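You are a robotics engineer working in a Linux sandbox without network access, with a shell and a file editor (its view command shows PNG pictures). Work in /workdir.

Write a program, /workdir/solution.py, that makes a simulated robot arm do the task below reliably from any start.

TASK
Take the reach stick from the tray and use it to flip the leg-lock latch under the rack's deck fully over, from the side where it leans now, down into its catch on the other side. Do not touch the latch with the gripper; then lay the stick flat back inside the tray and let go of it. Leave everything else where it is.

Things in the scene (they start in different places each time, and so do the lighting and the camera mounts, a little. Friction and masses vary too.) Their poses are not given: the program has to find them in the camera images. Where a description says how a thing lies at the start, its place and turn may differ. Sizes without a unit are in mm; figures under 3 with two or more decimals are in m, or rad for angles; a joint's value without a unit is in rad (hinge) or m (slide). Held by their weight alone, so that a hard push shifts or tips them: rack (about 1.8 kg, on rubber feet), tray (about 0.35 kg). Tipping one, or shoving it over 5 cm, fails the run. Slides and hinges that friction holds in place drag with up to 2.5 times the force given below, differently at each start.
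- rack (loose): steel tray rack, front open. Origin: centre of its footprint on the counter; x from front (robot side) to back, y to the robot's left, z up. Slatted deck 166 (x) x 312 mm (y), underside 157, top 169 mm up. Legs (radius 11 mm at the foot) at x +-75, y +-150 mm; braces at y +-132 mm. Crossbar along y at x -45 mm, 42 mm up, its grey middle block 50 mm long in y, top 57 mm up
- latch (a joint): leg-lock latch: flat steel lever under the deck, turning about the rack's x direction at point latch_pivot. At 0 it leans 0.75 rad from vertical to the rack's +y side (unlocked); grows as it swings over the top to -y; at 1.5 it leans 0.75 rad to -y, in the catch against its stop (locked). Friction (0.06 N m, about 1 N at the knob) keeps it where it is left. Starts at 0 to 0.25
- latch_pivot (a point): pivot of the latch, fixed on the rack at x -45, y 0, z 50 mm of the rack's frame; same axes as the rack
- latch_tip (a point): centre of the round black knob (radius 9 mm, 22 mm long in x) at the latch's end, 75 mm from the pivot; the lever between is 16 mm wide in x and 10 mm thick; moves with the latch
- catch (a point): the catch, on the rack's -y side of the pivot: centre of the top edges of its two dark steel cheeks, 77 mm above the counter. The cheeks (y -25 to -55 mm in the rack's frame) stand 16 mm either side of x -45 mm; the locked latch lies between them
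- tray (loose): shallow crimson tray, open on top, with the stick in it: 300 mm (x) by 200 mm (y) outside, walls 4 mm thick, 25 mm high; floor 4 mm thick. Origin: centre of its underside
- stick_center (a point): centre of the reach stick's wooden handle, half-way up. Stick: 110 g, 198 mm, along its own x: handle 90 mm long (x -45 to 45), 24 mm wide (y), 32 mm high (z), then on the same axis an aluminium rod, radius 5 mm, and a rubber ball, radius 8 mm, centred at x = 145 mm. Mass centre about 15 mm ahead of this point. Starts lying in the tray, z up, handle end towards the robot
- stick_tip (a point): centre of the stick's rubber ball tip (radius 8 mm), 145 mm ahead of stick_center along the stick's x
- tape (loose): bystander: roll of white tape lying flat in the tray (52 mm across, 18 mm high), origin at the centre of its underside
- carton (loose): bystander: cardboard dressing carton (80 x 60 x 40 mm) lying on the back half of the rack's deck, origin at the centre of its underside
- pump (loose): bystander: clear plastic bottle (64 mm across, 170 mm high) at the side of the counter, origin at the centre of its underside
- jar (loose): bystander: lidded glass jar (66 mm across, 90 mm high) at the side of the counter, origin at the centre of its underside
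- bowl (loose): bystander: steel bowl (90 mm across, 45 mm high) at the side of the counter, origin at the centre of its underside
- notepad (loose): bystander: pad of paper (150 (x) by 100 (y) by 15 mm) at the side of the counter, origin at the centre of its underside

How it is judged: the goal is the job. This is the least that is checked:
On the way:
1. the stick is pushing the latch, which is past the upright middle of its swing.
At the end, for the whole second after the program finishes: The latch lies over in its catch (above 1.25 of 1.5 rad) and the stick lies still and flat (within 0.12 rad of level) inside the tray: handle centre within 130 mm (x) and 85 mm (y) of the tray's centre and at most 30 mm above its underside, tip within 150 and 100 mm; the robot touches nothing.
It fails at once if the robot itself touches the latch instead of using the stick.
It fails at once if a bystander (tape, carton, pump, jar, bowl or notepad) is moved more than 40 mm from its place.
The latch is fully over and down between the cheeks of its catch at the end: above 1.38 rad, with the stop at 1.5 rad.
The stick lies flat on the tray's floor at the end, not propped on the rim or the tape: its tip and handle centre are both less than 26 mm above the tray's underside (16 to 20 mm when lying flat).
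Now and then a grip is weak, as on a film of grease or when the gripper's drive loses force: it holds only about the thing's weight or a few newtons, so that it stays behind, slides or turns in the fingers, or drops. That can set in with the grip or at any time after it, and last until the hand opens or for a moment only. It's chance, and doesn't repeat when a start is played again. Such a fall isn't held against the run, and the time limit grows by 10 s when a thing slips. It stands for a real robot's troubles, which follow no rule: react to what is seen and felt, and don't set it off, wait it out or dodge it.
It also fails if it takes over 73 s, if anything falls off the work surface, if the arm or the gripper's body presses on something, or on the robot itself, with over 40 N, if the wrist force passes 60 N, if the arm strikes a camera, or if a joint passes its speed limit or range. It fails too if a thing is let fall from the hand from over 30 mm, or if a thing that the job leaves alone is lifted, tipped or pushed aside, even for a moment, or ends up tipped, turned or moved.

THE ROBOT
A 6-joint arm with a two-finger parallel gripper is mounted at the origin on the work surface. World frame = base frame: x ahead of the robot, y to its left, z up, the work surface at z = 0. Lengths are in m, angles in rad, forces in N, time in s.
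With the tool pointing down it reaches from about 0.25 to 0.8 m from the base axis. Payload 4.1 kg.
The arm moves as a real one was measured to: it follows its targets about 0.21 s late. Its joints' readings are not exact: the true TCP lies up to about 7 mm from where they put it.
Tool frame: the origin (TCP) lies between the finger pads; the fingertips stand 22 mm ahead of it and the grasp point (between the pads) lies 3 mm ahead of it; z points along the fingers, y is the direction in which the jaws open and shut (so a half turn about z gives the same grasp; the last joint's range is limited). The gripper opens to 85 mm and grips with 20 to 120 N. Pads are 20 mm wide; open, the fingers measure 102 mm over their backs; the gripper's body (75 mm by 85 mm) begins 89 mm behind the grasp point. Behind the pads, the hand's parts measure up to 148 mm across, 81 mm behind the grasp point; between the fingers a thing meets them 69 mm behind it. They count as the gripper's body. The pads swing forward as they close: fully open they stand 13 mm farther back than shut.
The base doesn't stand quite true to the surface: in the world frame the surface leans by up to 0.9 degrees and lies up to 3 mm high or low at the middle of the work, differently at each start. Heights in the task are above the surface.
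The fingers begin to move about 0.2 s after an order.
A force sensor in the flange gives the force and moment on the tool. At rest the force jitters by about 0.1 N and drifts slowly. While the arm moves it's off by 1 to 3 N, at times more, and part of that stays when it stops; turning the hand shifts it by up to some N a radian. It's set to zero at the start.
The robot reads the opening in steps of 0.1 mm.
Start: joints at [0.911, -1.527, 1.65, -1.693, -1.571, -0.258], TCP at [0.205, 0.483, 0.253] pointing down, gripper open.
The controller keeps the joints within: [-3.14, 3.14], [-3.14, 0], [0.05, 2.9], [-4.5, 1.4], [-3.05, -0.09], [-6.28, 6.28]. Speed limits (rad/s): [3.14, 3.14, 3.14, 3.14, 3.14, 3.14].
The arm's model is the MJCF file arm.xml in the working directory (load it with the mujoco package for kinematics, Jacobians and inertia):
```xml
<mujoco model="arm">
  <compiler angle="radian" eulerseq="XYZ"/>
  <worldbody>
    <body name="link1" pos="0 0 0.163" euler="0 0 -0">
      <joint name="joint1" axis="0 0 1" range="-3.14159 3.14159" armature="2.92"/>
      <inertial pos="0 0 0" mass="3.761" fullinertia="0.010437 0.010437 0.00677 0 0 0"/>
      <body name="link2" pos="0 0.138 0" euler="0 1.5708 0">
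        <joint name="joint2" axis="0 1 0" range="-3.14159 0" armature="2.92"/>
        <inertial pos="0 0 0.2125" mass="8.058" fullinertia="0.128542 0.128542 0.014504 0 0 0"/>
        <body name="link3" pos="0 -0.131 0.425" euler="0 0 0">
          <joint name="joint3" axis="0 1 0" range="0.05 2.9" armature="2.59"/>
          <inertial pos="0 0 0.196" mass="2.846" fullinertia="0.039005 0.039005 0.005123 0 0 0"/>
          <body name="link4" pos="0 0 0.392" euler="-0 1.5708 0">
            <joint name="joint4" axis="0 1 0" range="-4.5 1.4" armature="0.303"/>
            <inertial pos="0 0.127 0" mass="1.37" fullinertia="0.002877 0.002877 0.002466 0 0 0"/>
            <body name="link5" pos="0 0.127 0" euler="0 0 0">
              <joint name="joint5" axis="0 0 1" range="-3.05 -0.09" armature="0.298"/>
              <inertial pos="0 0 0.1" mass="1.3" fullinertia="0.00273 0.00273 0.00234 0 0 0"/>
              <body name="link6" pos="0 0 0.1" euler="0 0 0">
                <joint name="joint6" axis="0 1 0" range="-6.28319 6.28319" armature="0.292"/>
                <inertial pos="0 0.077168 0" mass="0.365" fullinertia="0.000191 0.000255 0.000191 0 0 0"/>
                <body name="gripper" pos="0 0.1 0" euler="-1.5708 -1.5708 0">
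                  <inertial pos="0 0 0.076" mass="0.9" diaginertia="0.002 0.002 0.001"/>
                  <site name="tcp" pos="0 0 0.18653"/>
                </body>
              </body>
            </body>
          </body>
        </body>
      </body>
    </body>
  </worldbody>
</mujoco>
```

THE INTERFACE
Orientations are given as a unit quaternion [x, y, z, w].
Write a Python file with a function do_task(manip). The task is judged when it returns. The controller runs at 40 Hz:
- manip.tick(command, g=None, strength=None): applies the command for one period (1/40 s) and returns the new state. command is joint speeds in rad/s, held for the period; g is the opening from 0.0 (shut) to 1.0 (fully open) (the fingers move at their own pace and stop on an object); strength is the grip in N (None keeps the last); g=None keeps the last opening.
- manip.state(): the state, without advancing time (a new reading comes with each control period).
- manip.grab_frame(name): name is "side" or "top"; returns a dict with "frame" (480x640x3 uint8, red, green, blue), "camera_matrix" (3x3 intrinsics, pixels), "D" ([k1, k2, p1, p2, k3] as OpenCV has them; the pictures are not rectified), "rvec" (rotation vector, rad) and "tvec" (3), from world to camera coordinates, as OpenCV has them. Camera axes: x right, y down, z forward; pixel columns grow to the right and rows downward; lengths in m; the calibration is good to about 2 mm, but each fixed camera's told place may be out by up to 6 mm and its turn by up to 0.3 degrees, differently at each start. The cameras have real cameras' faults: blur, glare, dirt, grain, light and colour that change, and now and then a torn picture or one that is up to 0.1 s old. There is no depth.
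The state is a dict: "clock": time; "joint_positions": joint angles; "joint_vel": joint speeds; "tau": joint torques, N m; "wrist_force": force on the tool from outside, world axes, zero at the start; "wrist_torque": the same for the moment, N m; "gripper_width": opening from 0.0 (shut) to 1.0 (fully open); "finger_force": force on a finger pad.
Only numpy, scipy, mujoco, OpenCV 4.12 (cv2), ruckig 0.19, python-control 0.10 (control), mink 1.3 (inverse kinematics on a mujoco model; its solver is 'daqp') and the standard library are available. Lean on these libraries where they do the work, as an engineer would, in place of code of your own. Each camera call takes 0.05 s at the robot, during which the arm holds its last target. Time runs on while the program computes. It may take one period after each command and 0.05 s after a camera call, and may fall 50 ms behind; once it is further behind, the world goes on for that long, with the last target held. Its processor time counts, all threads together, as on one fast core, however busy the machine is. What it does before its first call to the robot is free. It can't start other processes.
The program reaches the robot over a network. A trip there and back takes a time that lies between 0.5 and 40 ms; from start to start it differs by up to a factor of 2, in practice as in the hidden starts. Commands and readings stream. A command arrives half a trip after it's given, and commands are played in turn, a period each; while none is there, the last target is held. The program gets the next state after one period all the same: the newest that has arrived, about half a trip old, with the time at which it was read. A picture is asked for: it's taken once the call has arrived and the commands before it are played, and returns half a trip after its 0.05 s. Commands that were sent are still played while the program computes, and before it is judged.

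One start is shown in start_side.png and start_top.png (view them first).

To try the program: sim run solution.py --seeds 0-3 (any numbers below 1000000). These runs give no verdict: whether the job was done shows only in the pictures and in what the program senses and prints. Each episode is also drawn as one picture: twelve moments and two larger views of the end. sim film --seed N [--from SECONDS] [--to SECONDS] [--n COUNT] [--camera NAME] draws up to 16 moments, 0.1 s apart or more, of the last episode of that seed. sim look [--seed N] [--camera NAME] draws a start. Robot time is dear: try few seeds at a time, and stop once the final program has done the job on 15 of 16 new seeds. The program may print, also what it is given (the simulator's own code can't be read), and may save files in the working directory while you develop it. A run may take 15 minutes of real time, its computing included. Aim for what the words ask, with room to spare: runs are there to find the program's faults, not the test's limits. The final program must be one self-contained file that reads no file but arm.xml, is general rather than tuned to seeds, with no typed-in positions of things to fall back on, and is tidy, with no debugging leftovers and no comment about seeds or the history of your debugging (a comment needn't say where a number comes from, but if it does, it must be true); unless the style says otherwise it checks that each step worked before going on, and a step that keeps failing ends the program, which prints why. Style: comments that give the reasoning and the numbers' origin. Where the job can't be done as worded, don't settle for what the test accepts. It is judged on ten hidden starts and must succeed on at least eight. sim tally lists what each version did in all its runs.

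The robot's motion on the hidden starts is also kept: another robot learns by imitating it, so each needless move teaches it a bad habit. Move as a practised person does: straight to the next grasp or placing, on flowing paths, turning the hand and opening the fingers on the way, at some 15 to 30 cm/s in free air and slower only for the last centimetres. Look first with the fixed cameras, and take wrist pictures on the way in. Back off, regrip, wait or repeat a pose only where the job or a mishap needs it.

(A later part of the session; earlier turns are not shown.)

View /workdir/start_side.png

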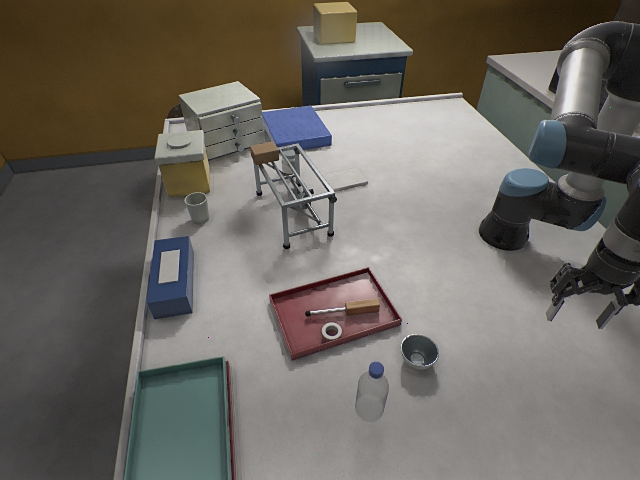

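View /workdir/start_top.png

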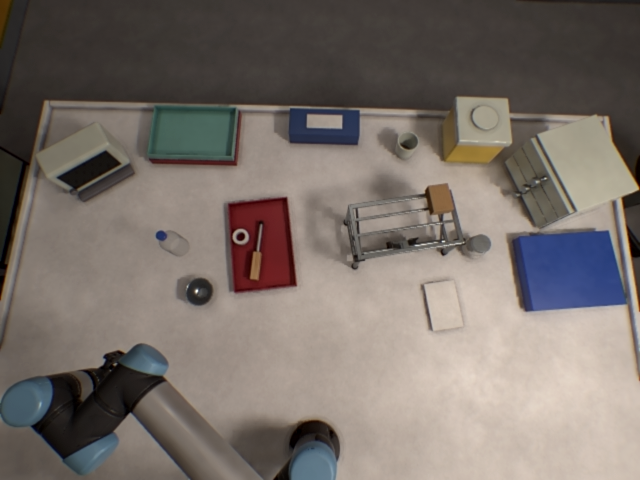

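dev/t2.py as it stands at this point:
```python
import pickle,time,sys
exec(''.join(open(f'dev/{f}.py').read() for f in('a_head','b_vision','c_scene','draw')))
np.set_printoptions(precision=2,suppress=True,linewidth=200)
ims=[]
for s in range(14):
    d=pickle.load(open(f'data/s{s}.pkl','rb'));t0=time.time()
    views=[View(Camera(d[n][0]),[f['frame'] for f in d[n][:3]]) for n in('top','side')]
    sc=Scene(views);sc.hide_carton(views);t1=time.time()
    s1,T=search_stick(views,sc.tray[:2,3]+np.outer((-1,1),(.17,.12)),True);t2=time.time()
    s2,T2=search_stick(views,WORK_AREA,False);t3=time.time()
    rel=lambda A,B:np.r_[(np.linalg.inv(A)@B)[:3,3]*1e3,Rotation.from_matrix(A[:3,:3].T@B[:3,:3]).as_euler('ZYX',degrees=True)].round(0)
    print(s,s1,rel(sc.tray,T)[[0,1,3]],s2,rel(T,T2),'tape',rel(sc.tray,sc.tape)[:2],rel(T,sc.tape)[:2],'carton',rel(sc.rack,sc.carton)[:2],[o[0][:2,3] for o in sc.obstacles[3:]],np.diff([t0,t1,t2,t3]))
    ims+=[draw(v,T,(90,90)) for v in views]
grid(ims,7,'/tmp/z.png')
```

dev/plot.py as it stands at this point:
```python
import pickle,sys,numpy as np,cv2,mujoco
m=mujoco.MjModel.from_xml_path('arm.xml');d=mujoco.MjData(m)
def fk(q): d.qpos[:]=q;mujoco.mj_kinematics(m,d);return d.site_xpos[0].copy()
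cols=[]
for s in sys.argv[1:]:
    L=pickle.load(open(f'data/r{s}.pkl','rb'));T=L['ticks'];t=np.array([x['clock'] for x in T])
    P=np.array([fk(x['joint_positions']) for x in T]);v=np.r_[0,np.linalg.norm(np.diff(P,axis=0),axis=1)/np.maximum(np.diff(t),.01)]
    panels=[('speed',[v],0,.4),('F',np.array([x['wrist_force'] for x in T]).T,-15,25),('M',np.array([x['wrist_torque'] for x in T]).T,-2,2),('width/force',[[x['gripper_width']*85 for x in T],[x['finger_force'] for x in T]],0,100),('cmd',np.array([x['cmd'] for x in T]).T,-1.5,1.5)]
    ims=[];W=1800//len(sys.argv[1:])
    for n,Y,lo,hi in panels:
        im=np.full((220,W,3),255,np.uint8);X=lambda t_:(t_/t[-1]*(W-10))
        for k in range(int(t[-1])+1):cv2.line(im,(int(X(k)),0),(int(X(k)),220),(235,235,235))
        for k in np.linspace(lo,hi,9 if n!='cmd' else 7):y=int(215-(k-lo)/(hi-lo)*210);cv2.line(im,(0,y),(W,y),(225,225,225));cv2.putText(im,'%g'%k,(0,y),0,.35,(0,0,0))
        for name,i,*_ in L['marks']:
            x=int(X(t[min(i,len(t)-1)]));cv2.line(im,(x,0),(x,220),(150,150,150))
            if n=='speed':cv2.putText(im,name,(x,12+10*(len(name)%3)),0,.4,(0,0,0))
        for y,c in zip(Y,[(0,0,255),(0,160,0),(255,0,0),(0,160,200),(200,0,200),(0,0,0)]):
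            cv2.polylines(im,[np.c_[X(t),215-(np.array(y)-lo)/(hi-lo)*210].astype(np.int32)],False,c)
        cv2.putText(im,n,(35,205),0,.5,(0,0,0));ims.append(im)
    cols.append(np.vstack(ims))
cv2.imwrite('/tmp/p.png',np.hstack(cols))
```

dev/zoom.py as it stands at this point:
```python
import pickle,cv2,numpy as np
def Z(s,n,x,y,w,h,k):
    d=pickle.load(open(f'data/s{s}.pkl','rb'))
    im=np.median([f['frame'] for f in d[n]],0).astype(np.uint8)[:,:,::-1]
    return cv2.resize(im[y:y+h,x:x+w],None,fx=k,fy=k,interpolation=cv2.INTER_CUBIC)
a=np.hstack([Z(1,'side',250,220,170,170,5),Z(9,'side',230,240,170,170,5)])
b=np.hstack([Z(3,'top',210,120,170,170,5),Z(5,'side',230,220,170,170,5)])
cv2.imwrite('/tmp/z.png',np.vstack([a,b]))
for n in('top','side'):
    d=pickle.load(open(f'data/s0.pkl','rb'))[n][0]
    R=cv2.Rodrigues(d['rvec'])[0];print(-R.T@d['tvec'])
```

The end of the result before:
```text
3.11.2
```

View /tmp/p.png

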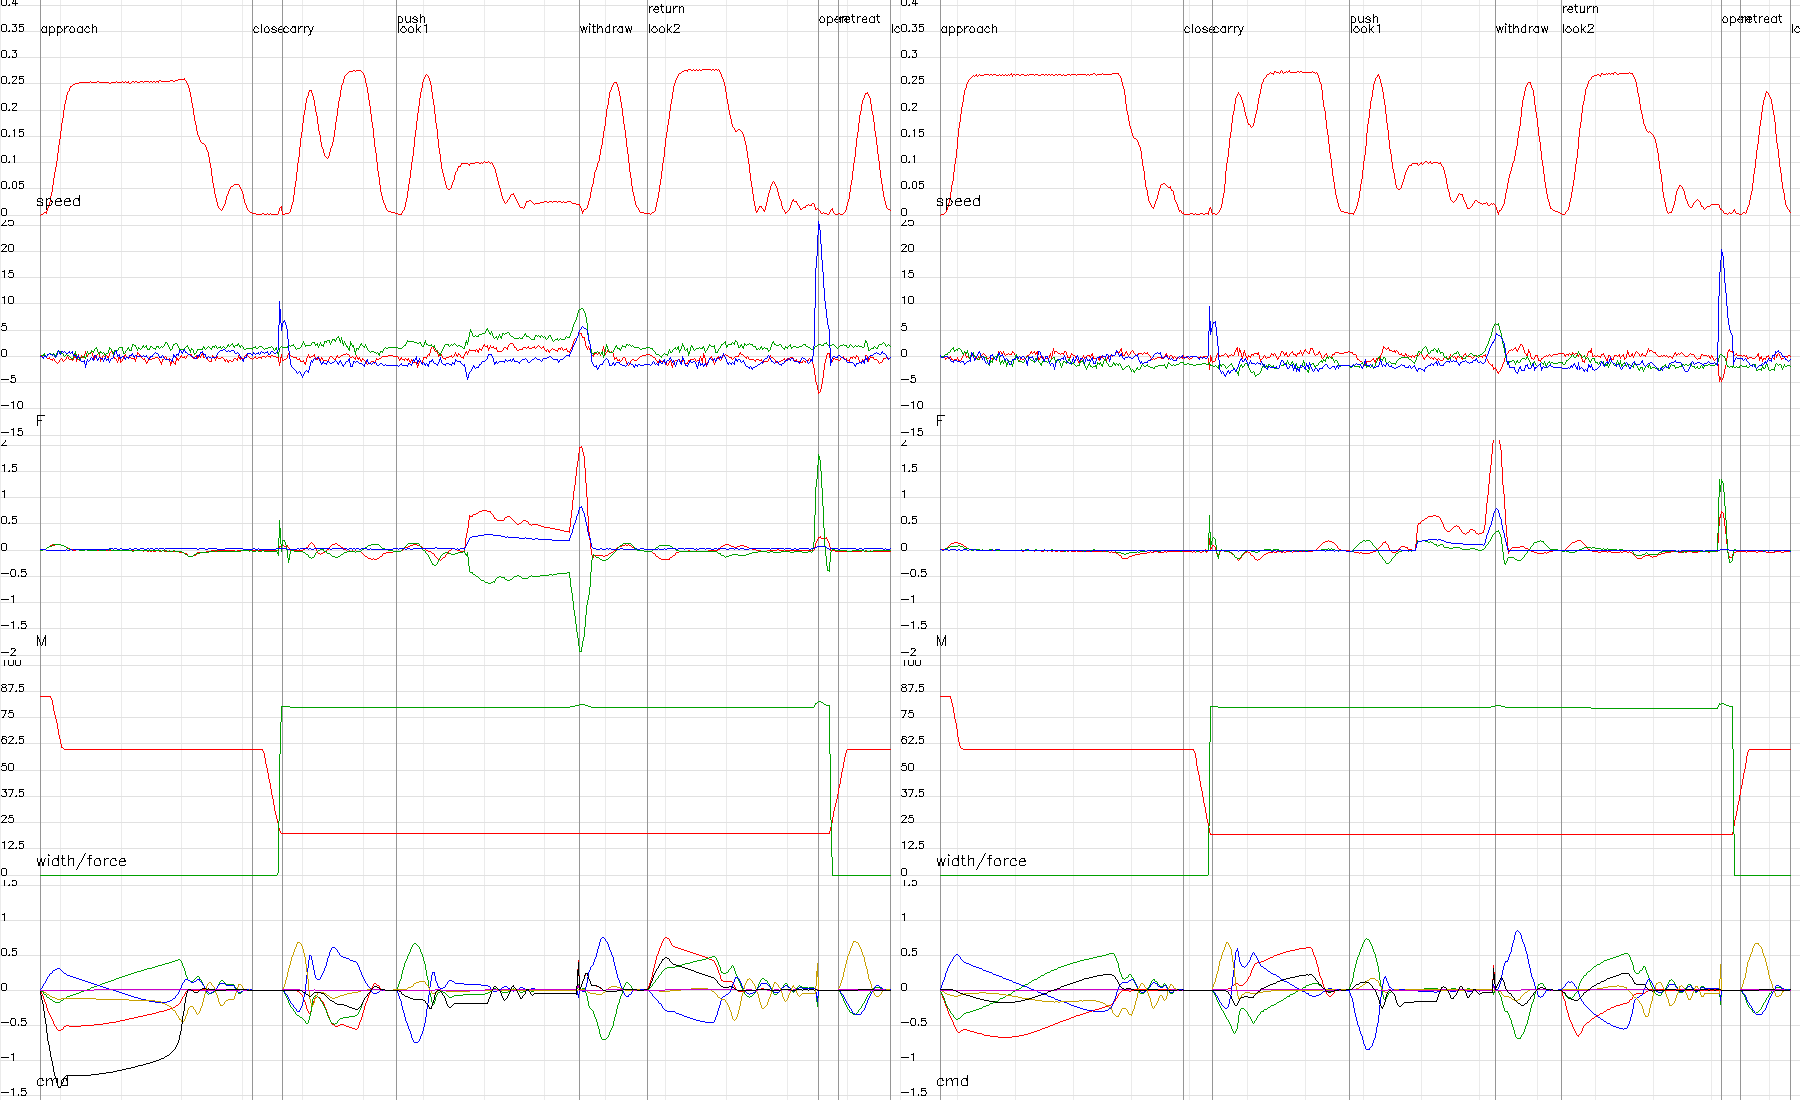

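```bash
cd /workdir; cat > dev/t3.py <<'E'
import pickle,time,sys
exec(''.join(open(f'dev/{f}.py').read() for f in('a_head','b_vision','c_scene','d_arm','draw')))
np.set_printoptions(precision=2,suppress=True,linewidth=200)
rel=lambda A,B:np.r_[(np.linalg.inv(A)@B)[:3,3]*1e3,Rotation.from_matrix(A[:3,:3].T@B[:3,:3]).as_euler('ZYX',degrees=True)].round(1)
class M:
    def __init__(s,st): s.st=st
    def state(s): return s.st
ims=[];lat=[]
for s in sys.argv[1:]:
    L=pickle.load(open(f'data/r{s}.pkl','rb'));F=L['frames']
    cams={n:Camera(F[i][2]) for n,i in(('top',0),('side',3))}
    V0=[View(cams[n],[f[2]['frame'] for f in F[i:i+3]]) for n,i in(('top',0),('side',3))]
    sc=Scene(V0)
    c=transform(sc.rack,(-.045,0,.08));crop=lambda v:cv2.resize(cv2.getRectSubPix((v.rgb[:,:,::-1]*190).clip(0,255).astype(np.uint8),(64,64),tuple(map(float,v.camera.project(c)))),None,fx=5,fy=5,interpolation=cv2.INTER_CUBIC)
    lat+=[crop(v) for v in V0]
    for name,ti,fi,grip in L['marks']:
        if not name.startswith('look'):continue
        V=[View(cams[f[0]],[f[2]['frame']]) for f in F[fi:fi+2]]
        arm=Arm(M(L['ticks'][ti-1]));arm.hide_in(V);sc.hide_carton(V)
        g=arm.hand@grip if name!='look3' else sc.tray@pose((-.055,-.025,.02))
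        t0=time.time();scs,T=fit_stick(V,g,(.008,.005,.006,0,.1,.03))
        print(s,name,scs,rel(g,T),round(time.time()-t0,3))
        ims+=[draw(v,T,(105,105),extra=[(g,(255,0,0))]) for v in V]
        if name!='look1':lat+=[crop(v) for v in V]
grid(ims,6,'/tmp/z.png');grid(lat,6,'/tmp/l.png')
E
python dev/t3.py 2 3
```

View /tmp/z.png

View /tmp/l.png

```text
2 look1 [0.25 0.78] [-1.  -0.5 -2.8  1.7 -0.5 -0. ] 0.035
2 look2 [0.29 0.7 ] [-1.1  0.6 -2.   1.6 -0.7 -0. ] 0.035
2 look3 [0.25 0.94] [-0.2 -1.5 -1.8  0.6 -0.2 -0. ] 0.034
3 look1 [0.22 0.59] [-3.2  3.6  1.8 -2.3  2.3 -0. ] 0.037
3 look2 [0.23 0.63] [-3.   2.   0.2 -1.2  1.1 -0. ] 0.033
3 look3 [0.09 0.85] [-1.4  1.3  4.9  1.1 -0.7 -0. ] 0.036
```

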